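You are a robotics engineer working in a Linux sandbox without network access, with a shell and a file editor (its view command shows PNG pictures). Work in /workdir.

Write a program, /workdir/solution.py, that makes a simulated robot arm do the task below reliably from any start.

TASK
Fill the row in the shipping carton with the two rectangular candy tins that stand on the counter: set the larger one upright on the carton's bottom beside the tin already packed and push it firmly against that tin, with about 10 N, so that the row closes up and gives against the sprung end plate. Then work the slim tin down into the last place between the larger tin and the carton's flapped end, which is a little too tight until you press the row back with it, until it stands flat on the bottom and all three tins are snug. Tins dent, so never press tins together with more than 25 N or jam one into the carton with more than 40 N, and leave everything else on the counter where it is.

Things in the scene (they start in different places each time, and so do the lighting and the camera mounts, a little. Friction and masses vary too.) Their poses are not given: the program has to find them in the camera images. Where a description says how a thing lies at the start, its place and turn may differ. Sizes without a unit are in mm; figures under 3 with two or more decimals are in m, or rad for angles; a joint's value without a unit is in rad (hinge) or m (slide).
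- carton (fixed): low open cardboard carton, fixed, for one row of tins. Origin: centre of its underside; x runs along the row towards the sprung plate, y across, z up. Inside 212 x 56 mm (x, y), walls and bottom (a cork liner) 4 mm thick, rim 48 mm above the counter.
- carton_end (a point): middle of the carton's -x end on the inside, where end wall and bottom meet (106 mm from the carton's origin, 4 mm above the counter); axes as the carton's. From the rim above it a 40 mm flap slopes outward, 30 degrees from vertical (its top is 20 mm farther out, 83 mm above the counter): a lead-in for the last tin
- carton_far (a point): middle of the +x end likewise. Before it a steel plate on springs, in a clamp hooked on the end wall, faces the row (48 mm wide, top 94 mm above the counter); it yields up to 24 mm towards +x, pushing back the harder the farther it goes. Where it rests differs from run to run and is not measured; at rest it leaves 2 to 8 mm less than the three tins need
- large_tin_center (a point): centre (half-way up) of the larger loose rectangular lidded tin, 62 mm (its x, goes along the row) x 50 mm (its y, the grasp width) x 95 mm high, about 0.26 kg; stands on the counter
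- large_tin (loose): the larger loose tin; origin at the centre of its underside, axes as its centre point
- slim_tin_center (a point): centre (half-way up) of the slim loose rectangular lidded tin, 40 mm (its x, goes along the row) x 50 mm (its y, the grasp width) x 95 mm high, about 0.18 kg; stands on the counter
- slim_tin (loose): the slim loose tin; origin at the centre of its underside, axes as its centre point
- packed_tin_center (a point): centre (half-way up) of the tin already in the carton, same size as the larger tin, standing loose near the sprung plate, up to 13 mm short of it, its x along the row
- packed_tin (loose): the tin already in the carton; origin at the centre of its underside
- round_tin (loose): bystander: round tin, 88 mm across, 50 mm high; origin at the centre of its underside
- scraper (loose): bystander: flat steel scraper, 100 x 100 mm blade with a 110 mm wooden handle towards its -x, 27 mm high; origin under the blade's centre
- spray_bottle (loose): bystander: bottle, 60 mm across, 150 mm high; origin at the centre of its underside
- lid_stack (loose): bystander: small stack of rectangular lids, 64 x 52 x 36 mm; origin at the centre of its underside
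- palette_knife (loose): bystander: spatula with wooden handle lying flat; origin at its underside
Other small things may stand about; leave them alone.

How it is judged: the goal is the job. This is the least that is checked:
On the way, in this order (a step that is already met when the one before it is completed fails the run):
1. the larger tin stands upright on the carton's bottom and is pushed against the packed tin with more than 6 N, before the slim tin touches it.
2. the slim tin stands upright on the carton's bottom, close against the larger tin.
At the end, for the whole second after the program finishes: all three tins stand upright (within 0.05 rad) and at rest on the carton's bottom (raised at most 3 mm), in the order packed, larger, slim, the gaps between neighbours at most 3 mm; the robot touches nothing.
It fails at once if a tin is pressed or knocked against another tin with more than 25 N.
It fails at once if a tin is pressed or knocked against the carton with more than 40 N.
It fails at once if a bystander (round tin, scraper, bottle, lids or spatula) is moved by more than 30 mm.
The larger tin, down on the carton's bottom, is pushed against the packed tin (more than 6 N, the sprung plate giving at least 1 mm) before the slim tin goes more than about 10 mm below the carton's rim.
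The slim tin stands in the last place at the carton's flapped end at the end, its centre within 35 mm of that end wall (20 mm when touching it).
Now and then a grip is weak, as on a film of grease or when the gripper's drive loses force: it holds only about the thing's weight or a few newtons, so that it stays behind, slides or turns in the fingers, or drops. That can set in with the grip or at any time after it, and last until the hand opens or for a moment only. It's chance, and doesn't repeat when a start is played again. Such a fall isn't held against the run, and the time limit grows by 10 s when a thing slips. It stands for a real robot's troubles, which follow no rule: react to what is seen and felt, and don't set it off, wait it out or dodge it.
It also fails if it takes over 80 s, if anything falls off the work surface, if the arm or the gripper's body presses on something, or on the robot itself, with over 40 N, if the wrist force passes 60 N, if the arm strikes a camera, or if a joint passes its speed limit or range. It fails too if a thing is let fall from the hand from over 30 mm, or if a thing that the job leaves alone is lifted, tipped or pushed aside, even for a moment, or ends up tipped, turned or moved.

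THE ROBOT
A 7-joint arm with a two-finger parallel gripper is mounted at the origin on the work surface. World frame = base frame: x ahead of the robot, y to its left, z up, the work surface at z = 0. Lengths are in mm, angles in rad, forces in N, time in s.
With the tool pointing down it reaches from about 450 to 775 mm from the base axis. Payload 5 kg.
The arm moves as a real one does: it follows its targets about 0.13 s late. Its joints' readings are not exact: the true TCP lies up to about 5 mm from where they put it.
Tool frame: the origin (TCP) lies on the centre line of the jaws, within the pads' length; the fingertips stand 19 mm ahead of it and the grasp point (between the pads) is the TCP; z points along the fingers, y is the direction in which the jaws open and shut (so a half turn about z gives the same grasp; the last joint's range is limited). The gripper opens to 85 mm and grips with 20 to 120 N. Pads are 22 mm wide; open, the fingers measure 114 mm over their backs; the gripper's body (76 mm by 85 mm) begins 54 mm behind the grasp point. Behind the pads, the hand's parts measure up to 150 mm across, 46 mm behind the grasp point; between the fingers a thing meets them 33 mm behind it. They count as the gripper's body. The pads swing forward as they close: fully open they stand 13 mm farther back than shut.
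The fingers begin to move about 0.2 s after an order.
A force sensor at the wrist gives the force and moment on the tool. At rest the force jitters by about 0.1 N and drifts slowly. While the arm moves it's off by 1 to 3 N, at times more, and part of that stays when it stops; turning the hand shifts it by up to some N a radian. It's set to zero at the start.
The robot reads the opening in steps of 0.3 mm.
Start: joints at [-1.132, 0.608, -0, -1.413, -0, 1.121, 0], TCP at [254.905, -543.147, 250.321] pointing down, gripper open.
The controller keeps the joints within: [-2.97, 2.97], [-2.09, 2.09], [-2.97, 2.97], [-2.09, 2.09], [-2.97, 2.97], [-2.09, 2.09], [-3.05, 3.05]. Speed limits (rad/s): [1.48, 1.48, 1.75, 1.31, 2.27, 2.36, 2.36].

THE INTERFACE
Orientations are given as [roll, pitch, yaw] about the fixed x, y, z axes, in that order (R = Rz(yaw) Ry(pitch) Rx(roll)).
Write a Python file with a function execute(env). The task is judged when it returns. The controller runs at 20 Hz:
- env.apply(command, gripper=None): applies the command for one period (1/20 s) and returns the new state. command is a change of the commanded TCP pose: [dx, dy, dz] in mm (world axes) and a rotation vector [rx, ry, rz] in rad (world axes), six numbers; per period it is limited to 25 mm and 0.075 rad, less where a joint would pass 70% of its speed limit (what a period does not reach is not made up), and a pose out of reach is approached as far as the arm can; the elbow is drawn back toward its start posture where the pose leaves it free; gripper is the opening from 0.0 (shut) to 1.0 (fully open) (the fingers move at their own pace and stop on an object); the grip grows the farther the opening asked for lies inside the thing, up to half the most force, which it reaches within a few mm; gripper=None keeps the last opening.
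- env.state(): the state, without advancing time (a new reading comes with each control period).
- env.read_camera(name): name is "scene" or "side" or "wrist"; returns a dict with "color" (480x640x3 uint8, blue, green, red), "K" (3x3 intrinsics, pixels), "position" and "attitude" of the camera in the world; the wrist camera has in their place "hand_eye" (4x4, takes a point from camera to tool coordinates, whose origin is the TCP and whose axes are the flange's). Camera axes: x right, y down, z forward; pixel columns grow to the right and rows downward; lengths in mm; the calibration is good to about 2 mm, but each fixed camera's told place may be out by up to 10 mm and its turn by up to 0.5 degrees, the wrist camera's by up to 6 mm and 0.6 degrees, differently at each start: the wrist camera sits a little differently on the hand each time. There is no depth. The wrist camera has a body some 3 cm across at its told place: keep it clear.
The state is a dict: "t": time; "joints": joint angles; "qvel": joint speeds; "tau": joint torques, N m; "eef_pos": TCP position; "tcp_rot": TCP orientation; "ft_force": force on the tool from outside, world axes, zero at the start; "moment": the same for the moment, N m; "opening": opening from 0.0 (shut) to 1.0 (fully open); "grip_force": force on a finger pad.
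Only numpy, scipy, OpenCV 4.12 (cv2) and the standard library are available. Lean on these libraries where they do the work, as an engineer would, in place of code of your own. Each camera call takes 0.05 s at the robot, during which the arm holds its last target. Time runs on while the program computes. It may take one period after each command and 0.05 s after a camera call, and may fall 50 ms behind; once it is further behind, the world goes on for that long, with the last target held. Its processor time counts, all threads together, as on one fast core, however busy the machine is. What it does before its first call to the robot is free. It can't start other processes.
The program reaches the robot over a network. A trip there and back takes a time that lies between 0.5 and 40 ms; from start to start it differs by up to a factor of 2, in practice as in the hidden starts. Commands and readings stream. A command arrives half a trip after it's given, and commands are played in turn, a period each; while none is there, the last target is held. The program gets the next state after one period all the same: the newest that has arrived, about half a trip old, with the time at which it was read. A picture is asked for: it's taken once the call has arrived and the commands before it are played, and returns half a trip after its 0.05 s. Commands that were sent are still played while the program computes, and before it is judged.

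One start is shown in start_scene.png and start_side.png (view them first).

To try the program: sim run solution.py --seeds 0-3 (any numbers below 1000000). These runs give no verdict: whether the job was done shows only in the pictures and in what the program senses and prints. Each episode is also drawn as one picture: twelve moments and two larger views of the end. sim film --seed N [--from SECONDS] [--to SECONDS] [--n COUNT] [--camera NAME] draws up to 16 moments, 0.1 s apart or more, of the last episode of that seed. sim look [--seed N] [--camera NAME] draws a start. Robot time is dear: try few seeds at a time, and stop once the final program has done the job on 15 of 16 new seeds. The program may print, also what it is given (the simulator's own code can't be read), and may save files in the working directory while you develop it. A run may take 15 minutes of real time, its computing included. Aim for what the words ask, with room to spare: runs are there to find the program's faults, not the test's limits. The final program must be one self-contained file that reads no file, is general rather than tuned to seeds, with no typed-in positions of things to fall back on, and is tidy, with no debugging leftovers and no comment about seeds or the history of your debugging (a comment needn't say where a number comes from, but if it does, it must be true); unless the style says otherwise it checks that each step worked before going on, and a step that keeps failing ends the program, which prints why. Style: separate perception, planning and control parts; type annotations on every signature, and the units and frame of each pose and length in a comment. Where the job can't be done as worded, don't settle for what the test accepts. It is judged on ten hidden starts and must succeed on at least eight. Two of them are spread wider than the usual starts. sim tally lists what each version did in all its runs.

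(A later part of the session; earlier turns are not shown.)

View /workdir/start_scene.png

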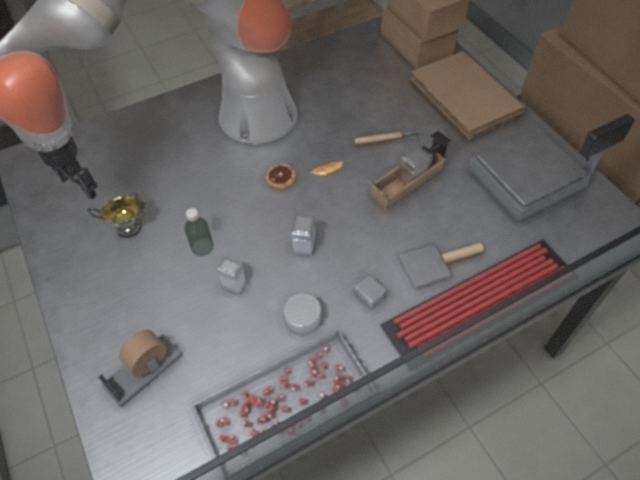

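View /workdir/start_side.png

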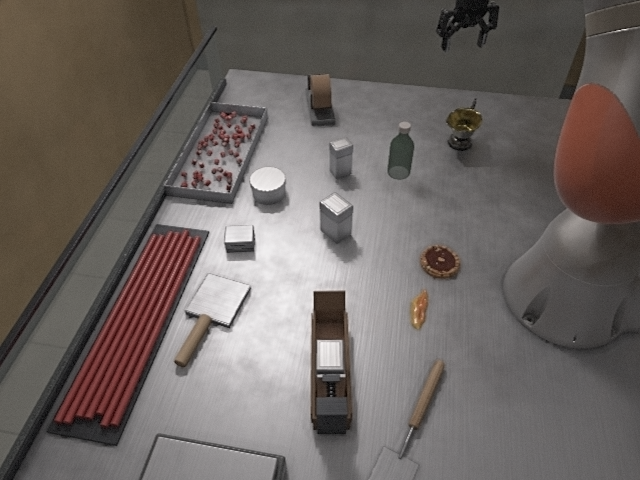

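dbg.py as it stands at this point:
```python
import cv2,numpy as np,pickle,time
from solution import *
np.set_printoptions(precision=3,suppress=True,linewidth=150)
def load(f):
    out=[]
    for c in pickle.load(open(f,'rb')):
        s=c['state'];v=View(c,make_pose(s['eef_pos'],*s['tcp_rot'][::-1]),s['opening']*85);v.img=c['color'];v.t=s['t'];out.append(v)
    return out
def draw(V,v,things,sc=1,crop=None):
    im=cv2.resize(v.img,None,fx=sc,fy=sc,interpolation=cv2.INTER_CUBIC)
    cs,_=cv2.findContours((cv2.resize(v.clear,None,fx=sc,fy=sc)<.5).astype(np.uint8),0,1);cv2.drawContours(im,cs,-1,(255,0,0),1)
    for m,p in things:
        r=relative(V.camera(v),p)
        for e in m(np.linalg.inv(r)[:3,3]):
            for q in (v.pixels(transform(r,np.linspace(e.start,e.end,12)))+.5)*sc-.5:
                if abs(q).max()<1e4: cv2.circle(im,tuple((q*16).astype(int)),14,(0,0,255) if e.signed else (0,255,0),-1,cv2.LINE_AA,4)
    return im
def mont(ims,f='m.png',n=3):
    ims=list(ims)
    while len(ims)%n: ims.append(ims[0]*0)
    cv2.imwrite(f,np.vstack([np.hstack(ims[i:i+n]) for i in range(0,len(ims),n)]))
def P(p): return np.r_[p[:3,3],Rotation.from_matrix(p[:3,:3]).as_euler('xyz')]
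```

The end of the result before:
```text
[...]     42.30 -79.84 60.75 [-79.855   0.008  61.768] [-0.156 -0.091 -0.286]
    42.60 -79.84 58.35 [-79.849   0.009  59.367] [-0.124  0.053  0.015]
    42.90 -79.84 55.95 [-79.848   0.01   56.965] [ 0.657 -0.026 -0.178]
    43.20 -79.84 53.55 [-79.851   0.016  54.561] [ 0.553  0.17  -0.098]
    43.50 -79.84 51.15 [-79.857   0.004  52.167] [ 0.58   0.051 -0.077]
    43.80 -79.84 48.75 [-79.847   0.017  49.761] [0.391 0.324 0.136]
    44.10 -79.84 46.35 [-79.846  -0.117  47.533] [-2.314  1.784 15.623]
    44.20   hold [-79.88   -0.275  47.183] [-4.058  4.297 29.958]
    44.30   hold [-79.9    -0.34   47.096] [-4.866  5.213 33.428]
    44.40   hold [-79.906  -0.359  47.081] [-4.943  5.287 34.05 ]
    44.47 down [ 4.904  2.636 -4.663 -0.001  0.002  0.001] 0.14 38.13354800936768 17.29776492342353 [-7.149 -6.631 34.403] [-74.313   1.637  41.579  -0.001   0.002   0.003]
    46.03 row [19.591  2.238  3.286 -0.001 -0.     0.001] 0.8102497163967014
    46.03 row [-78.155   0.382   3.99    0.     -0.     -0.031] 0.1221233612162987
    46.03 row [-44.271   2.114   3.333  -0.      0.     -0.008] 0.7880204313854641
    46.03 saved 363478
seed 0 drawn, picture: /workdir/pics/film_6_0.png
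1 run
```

```bash
cd /workdir; sim film --seed 0 --from 34.2 --to 36.5 --n 12 --camera side; python3 -c "
from dbg import *
vs=load('data/r363478.pkl');mont([v.img for v in vs[6:18]])
for s in pickle.load(open('data/s363478.pkl','rb')):
  if 33.4<s['t']<36.3 or 16.9<s['t']<18.4 or 24.2<s['t']<24.7: print(round(s['t'],2),s['eef_pos'],s['ft_force'],round(s['opening']*85,1),round(s['grip_force'],1))
"
```

View /workdir/m.png

View /workdir/pics/film_6_0.png

```text
picture: /workdir/pics/part_0_0.png
16.93 [ 520.004 -314.313   74.066] [-1.109 -1.761 -1.743] 70.1 0.0
16.98 [ 519.965 -314.333   71.978] [-1.964 -1.627 -0.978] 70.1 0.0
17.02 [ 519.979 -314.361   70.959] [-1.714 -1.529 -0.002] 70.1 0.0
17.07 [ 520.006 -314.386   70.488] [-1.443 -1.178  0.188] 70.1 0.0
17.12 [ 520.038 -314.4     70.288] [-1.484 -1.375  0.217] 65.3 0.0
17.18 [ 520.052 -314.417   70.197] [-1.544 -1.253  0.202] 58.2 0.0
17.23 [ 520.067 -314.429   70.153] [ 4.039 -5.985  1.572] 50.8 2.6
17.27 [ 520.285 -314.549   70.383] [ 1.042 -3.066 -0.658] 49.1 63.1
17.32 [ 520.281 -314.557   70.37 ] [-1.566 -1.573  6.329] 49.1 64.0
17.38 [ 520.281 -314.559   70.368] [-1.437 -1.648  5.984] 49.1 64.0
17.49 [ 520.271 -314.545   70.374] [-1.289 -1.811  4.954] 49.1 64.0
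17.54 [ 520.174 -314.485   70.494] [-1.496 -1.457 -3.953] 49.1 63.1
17.59 [ 519.95  -314.355   71.278] [-1.89  -1.057 -4.962] 49.1 63.1
17.64 [ 519.881 -314.3     73.4  ] [-1.201 -1.242 -5.116] 49.1 63.1
17.69 [ 519.859 -314.291   76.938] [-2.169 -0.904 -4.514] 49.1 63.1
17.74 [ 519.876 -314.31    81.845] [-2.548 -1.473 -4.244] 49.1 63.1
17.79 [ 519.907 -314.336   87.964] [-1.55  -1.724 -3.84 ] 49.1 63.1
17.84 [ 519.943 -314.352   95.126] [-1.283 -0.97  -3.826] 49.1 63.1
17.89 [ 519.985 -314.378  103.127] [-0.809 -0.184 -3.886] 49.1 63.1
17.94 [ 520.029 -314.405  111.768] [-1.562 -0.782 -2.979] 49.1 63.1
17.99 [ 520.063 -314.421  120.837] [-2.008 -0.527 -3.531] 49.1 63.1
18.04 [ 520.093 -314.452  130.13 ] [-1.53  -1.329 -2.985] 49.1 63.1
18.09 [ 520.127 -314.459  139.432] [-2.28  -1.848 -2.53 ] 49.1 63.1
18.14 [ 520.141 -314.476  148.525] [-2.711 -1.725 -2.638] 49.1 63.1
18.19 [ 520.152 -314.48   157.208] [-2.597 -2.83  -2.957] 49.1 63.0
18.24 [ 520.16  -314.488  165.27 ] [-2.671 -2.211 -3.013] 49.1 63.0
18.29 [ 520.169 -314.49   172.509] [-0.803 -1.71  -1.783] 49.1 63.0
18.34 [ 520.166 -314.488  178.685] [-1.754 -1.708 -1.576] 49.1 63.0
18.39 [ 520.168 -314.489  183.61 ] [-1.351 -1.316 -1.134] 49.1 63.0
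24.25 [489.141 144.522  74.589] [-0.664 -1.985 -2.945] 49.1 63.1
24.3 [489.153 144.51   74.343] [-0.829 -2.285 -3.143] 49.1 63.1
24.35 [489.138 144.522  74.088] [-0.768 -2.277 -2.971] 49.1 63.1
24.4 [489.154 144.491  73.88 ] [-2.867 -4.634  8.439] 49.1 64.1
24.45 [489.18  144.449  73.806] [-5.443 -5.337 18.923] 49.1 65.1
24.5 [489.194 144.438  73.774] [-7.041 -5.734 24.43 ] 49.1 65.6
24.55 [489.202 144.445  73.766] [-7.529 -5.822 26.546] 49.1 65.8
24.6 [489.209 144.445  73.76 ] [-7.912 -5.773 27.621] 49.1 65.9
24.65 [489.217 144.442  73.761] [-8.271 -5.836 28.1  ] 49.1 66.0
33.45 [473.681 -19.393 122.888] [-0.676 -1.225 -0.309] 70.1 0.0
33.5 [473.766 -19.474 113.475] [-0.445 -1.103 -0.275] 70.1 0.0
33.55 [473.744 -19.551 104.448] [-0.391 -2.852 -0.648] 70.1 0.0
33.6 [473.733 -19.623  96.08 ] [ 0.518 -2.586 -0.868] 70.1 0.0
33.65 [473.723 -19.675  88.586] [ 0.697 -2.393 -0.779] 70.1 0.0
33.7 [473.704 -19.728  82.176] [ 0.01  -1.775 -0.803] 70.1 0.0
33.75 [473.676 -19.777  77.079] [ 0.038 -2.543 -2.06 ] 70.1 0.0
33.8 [473.681 -19.808  73.553] [ 0.508 -2.676 -0.708] 70.1 0.0
33.85 [473.653 -19.822  71.415] [-0.076 -2.886 -0.415] 70.1 0.0
33.9 [473.667 -19.837  70.354] [-0.225 -2.786  0.034] 70.1 0.0
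33.95 [473.701 -19.841  69.869] [-0.521 -2.635  0.12 ] 70.1 0.0
34.0 [473.746 -19.851  69.653] [-0.26  -2.755 -0.009] 65.3 0.0
34.05 [473.76  -19.851  69.552] [-0.511 -2.541  0.053] 58.2 0.0
34.1 [473.77  -19.856  69.509] [ 0.158 -0.073  3.469] 50.8 3.1
34.15 [474.033 -19.869  69.712] [ 0.34  -2.737  7.139] 49.1 61.1
34.2 [474.03  -19.878  69.698] [-1.231 -2.676 10.735] 49.1 61.6
34.25 [474.029 -19.871  69.692] [-1.321 -2.842 10.78 ] 49.1 61.6
34.37 [473.956 -19.859  69.601] [-0.026 -2.548 -0.378] 49.7 26.9
34.42 [473.792 -19.853  69.748] [-0.491 -2.639 -2.03 ] 49.7 15.9
34.47 [473.703 -19.841  70.711] [-0.098 -2.295 -2.478] 49.7 14.6
34.52 [473.66  -19.834  72.902] [ 0.057 -1.756 -1.936] 49.7 14.4
34.57 [473.647 -19.827  76.481] [-1.019 -2.005 -2.156] 49.7 14.1
34.62 [473.666 -19.846  81.408] [-0.972 -2.333 -2.082] 49.7 11.9
34.67 [473.688 -19.851  87.552] [-0.461 -1.903 -0.958] 49.7 9.5
34.72 [473.734 -19.86   94.748] [-0.016 -2.574 -1.203] 49.7 7.4
34.77 [473.788 -19.872 102.786] [-0.18  -1.935 -1.564] 49.4 11.0
34.82 [473.835 -19.867 111.456] [-0.197 -1.411 -1.059] 49.1 13.5
34.87 [473.914 -19.87  120.581] [-0.697 -0.647 -0.219] 42.3 0.0
34.92 [473.952 -19.88  129.916] [-0.656 -1.346 -0.556] 38.1 0.0
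34.97 [473.978 -19.883 139.254] [-0.558 -3.206 -0.277] 38.1 0.0
35.02 [473.996 -19.897 148.394] [-0.24  -2.339 -1.211] 38.1 0.0
35.07 [474.011 -19.887 157.122] [-0.309 -2.636 -0.536] 38.1 0.0
35.12 [474.013 -19.9   165.223] [-0.1   -2.993  0.319] 38.1 0.0
35.17 [474.002 -19.902 172.476] [-0.464 -2.384  1.078] 38.1 0.0
35.22 [474.    -19.884 178.687] [-0.611 -2.476  1.154] 38.1 0.0
35.27 [473.987 -19.853 183.63 ] [-0.66  -2.79   1.267] 38.1 0.0
35.32 [473.983 -19.847 187.103] [-0.679 -2.499  1.465] 38.1 0.0
35.37 [473.977 -19.586 189.113] [ 0.008 -3.154  0.972] 38.1 0.0
35.42 [474.053 -18.433 190.018] [-0.845 -4.101  0.132] 38.1 0.0
35.47 [474.266 -15.878 190.255] [-1.371 -4.468  0.494] 38.1 0.0
35.52 [474.672 -11.699 190.105] [-0.462 -3.972  0.273] 38.1 0.0
35.57 [475.238  -5.965 189.696] [-0.002 -4.788  0.192] 38.1 0.0
35.62 [475.947   1.167 189.125] [-0.746 -2.949  0.311] 38.1 0.0
35.67 [476.78    9.471 188.428] [-0.74  -3.059  0.401] 38.1 0.0
35.72 [477.7    18.679 187.634] [-1.137 -2.228 -0.125] 38.1 0.0
35.77 [478.682  28.578 186.782] [-0.129 -2.694 -0.986] 38.1 0.0
35.82 [479.696  38.867 185.893] [-0.403 -2.025 -0.916] 38.1 0.0
35.87 [480.691  49.309 184.988] [-0.669 -1.392 -0.097] 38.1 0.0
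35.92 [481.697  59.633 184.096] [-1.055 -1.967  0.397] 38.1 0.0
35.97 [482.647  69.577 183.235] [-0.781 -1.935  0.347] 38.1 0.0
36.02 [483.512  78.872 182.43 ] [-0.791 -2.002  0.173] 38.1 0.0
36.07 [484.284  87.262 181.701] [-0.392 -0.202  0.565] 38.1 0.0
36.12 [484.93   94.479 181.075] [-1.399 -1.372  0.14 ] 38.1 0.0
36.17 [485.442 100.252 180.577] [-1.089 -0.465 -0.238] 38.1 0.0
36.22 [485.786 104.329 180.218] [-1.378 -1.035 -0.523] 38.1 0.0
36.27 [485.987 106.716 180.014] [-1.85 -1.14 -0.51] 38.1 0.0
```

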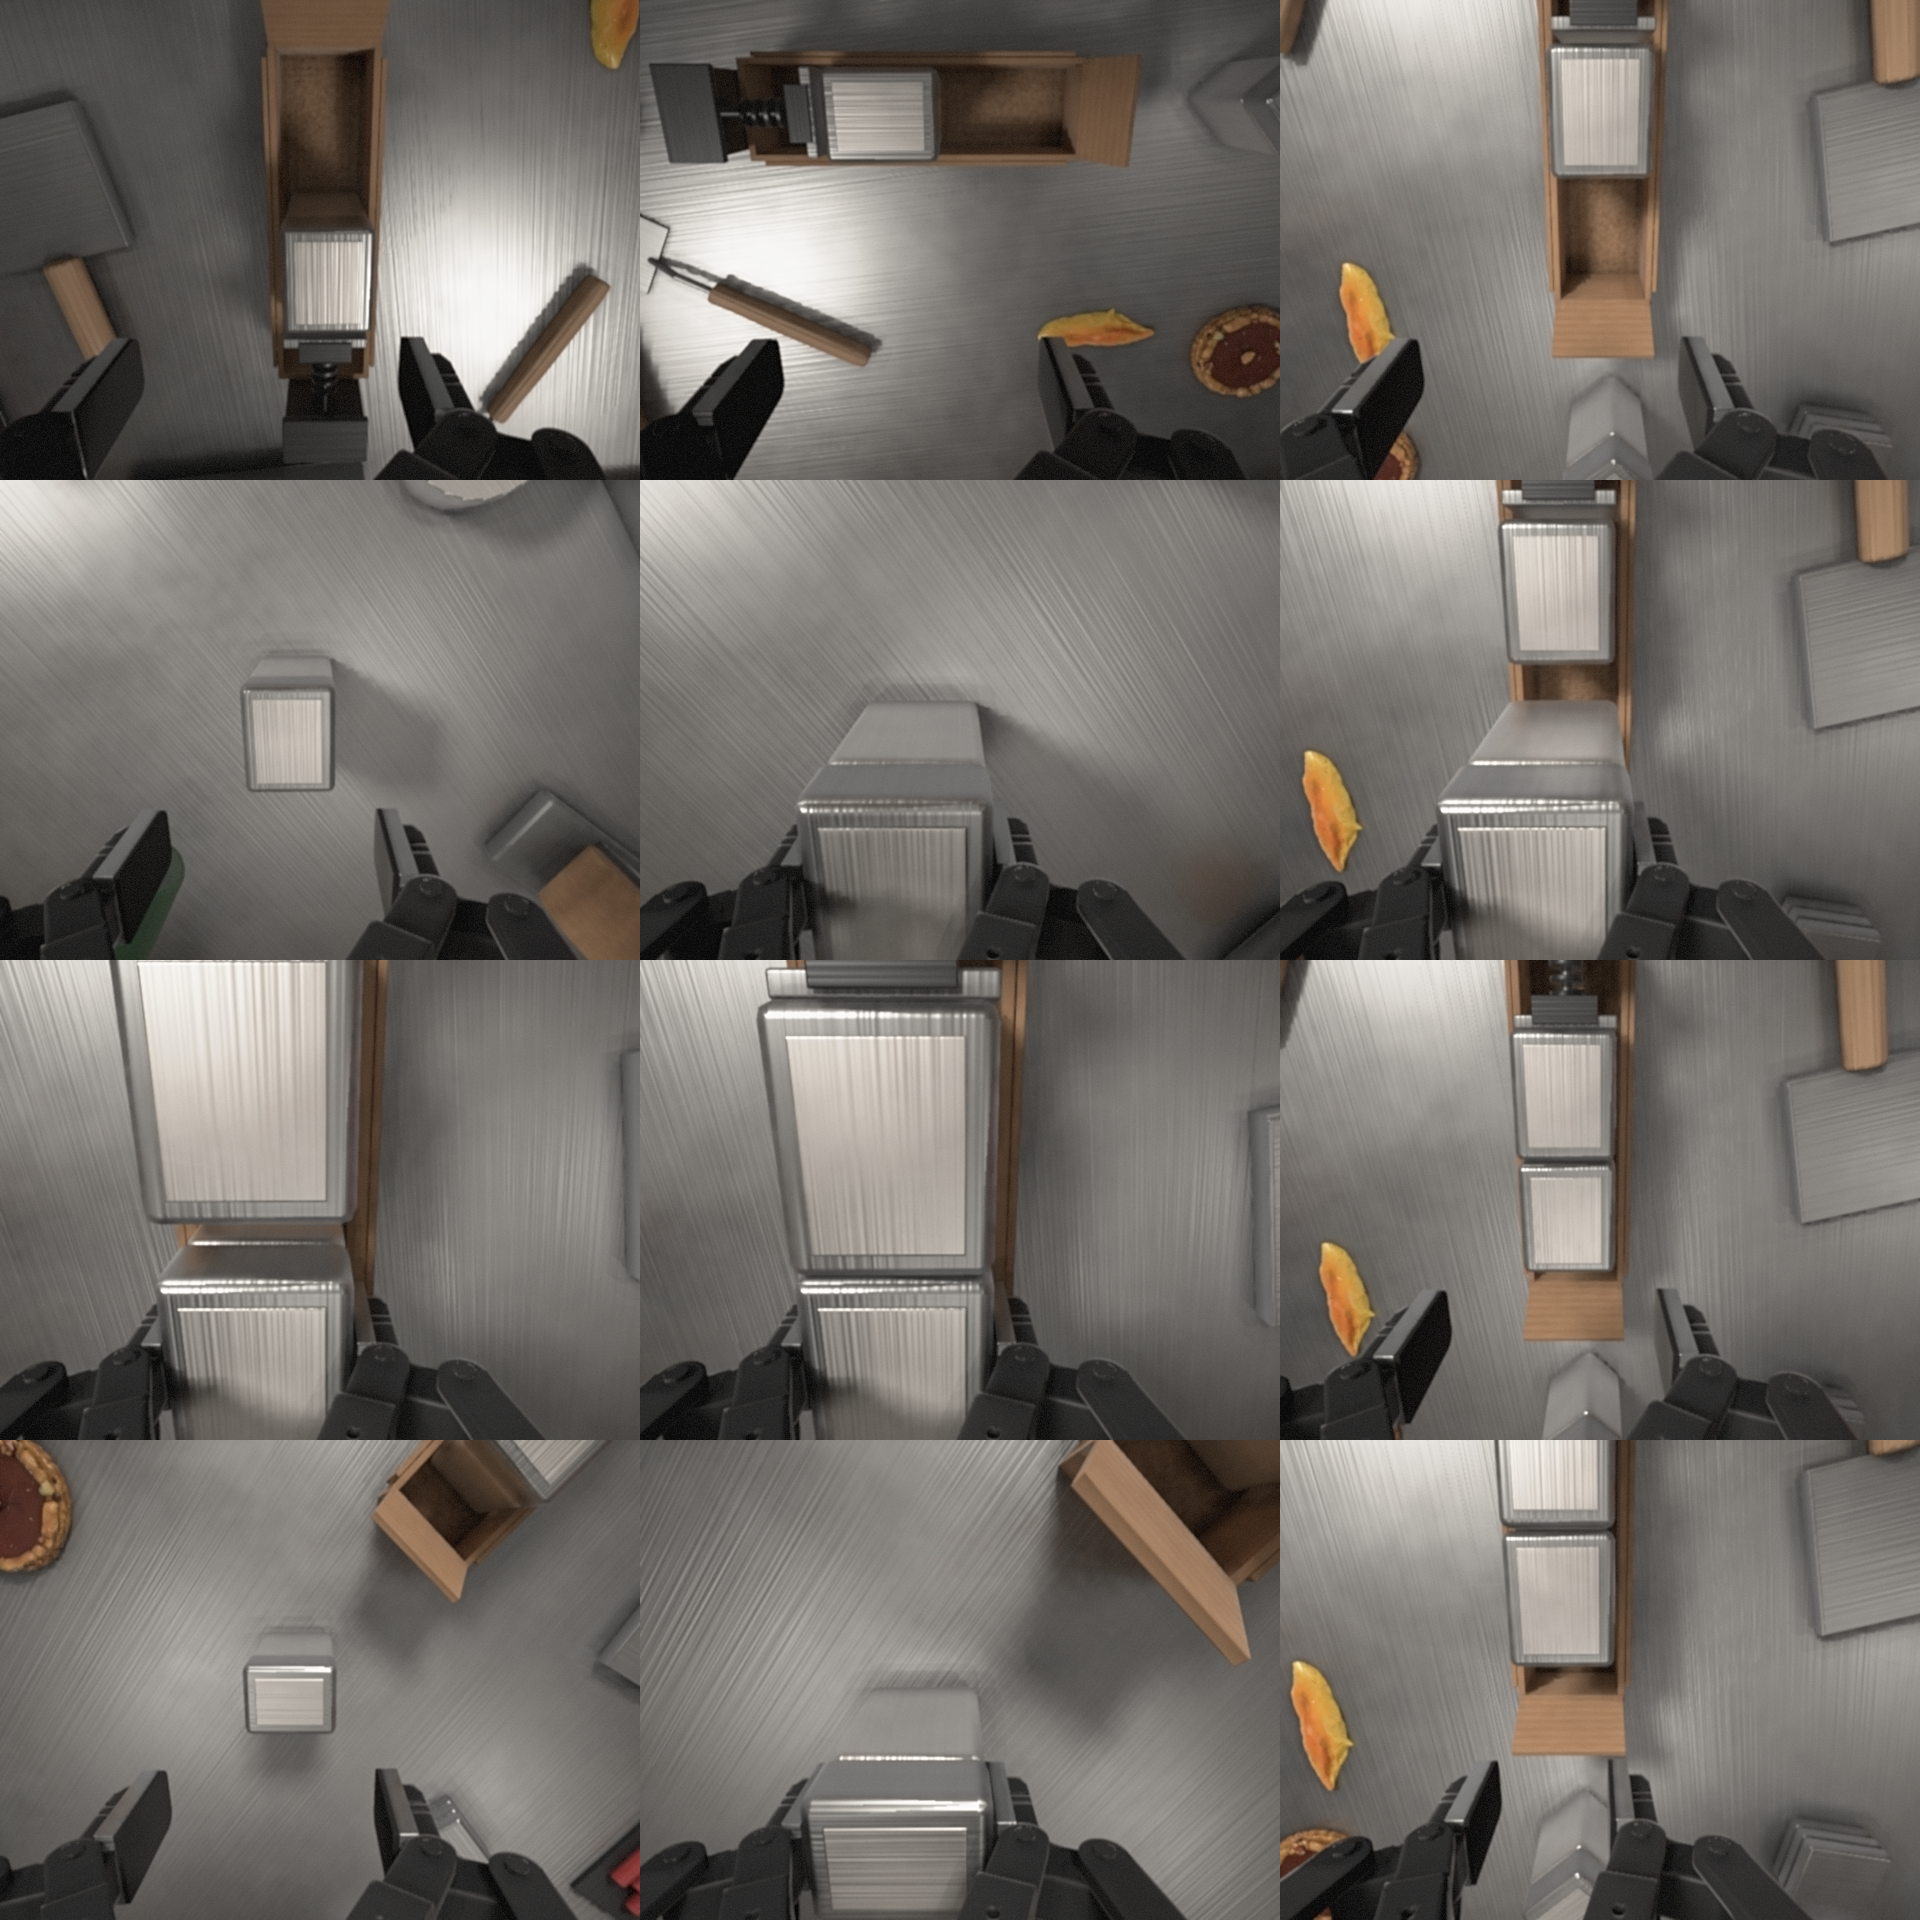

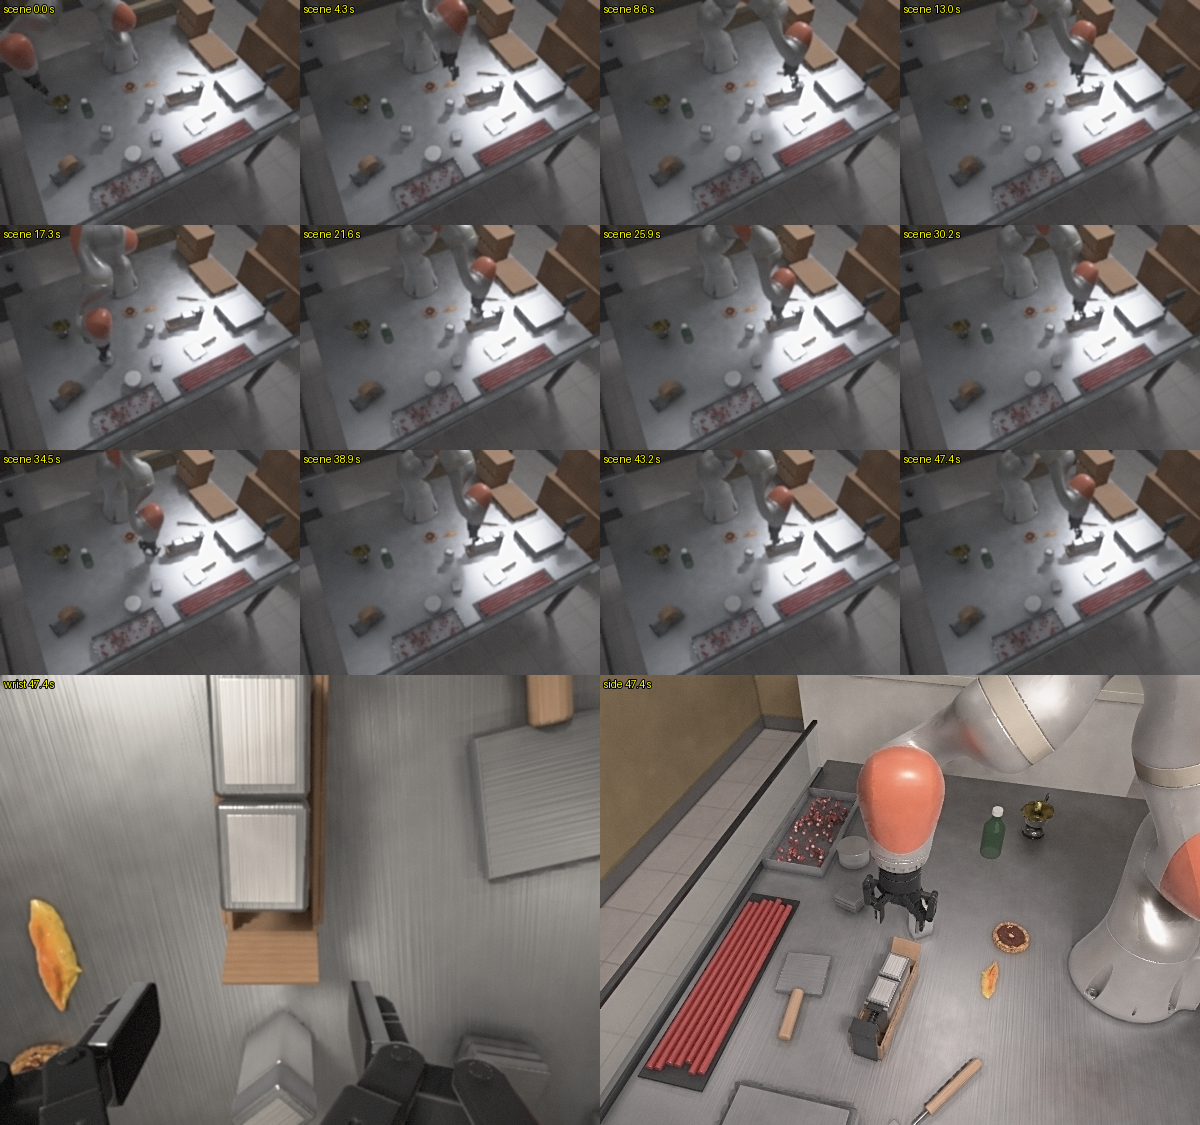

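```bash
cd /workdir; cat > t6.py <<'E'
from dbg import *
vs=load('data/r363478.pkl');V=Vision();sweep=vs[1:6];cv=vs[6:9]
c=make_pose([498.9,209.8,0],1.451)
c,s=V.calibrate(c,cv+sweep[-2:]);print(P(c),P(V.mount))
ims=[]
for v in cv+sweep[-2:]+[vs[14]]:
    q,s=V.locate(carton_model,c@grid(x=(4,1),y=(4,1)),[v],(10,10,.1,.001,.001,.1))
    pk,s2=V.locate(tin_model(LARGE,False),c@make_pose([15,0,4])@grid(x=(14,1),y=(3,1),rz=(.06,.03)),[v],(10,10,.1,.001,.001,.1))
    print(P(relative(c,q)),round(s,2),P(relative(c,pk)),round(s2,2))
    im=draw(V,v,[(carton_model,c),(tin_model(LARGE,False),pk)],2.5);u=(v.pixels(transform(relative(V.camera(v),c),[-40,0,60]))*2.5).astype(int)
    ims.append(cv2.copyMakeBorder(im,450,450,450,450,0)[u[1]:u[1]+900,u[0]+120:u[0]+780])
mont(ims)
E
python3 t6.py
```

View /workdir/m.png

```text
[498.162 206.462   0.463   0.      0.      1.449] [-3.428 -1.797  1.349  0.005  0.008  0.005]
[-3.902  0.089  0.011 -0.     0.    -0.001] 0.77 [15.56   2.145  3.989 -0.     0.     0.01 ] 0.83
[ 0.435 -0.041 -0.006  0.     0.    -0.   ] 0.76 [15.042  2.228  3.971  0.     0.     0.012] 0.83
[-0.177 -0.025  0.008 -0.    -0.    -0.   ] 0.83 [14.004  1.606  3.991  0.     0.    -0.001] 0.82
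[-0.059  0.022 -0.01  -0.    -0.     0.003] 0.78 [14.773  2.048  3.993 -0.     0.     0.002] 0.76
[ 0.056  0.042 -0.006 -0.    -0.    -0.002] 0.8 [14.245  2.009  3.99  -0.     0.     0.001] 0.82
[ 0.123  0.494 -0.01   0.    -0.     0.001] 0.55 [19.463  2.246  3.981 -0.     0.    -0.002] 0.82
```

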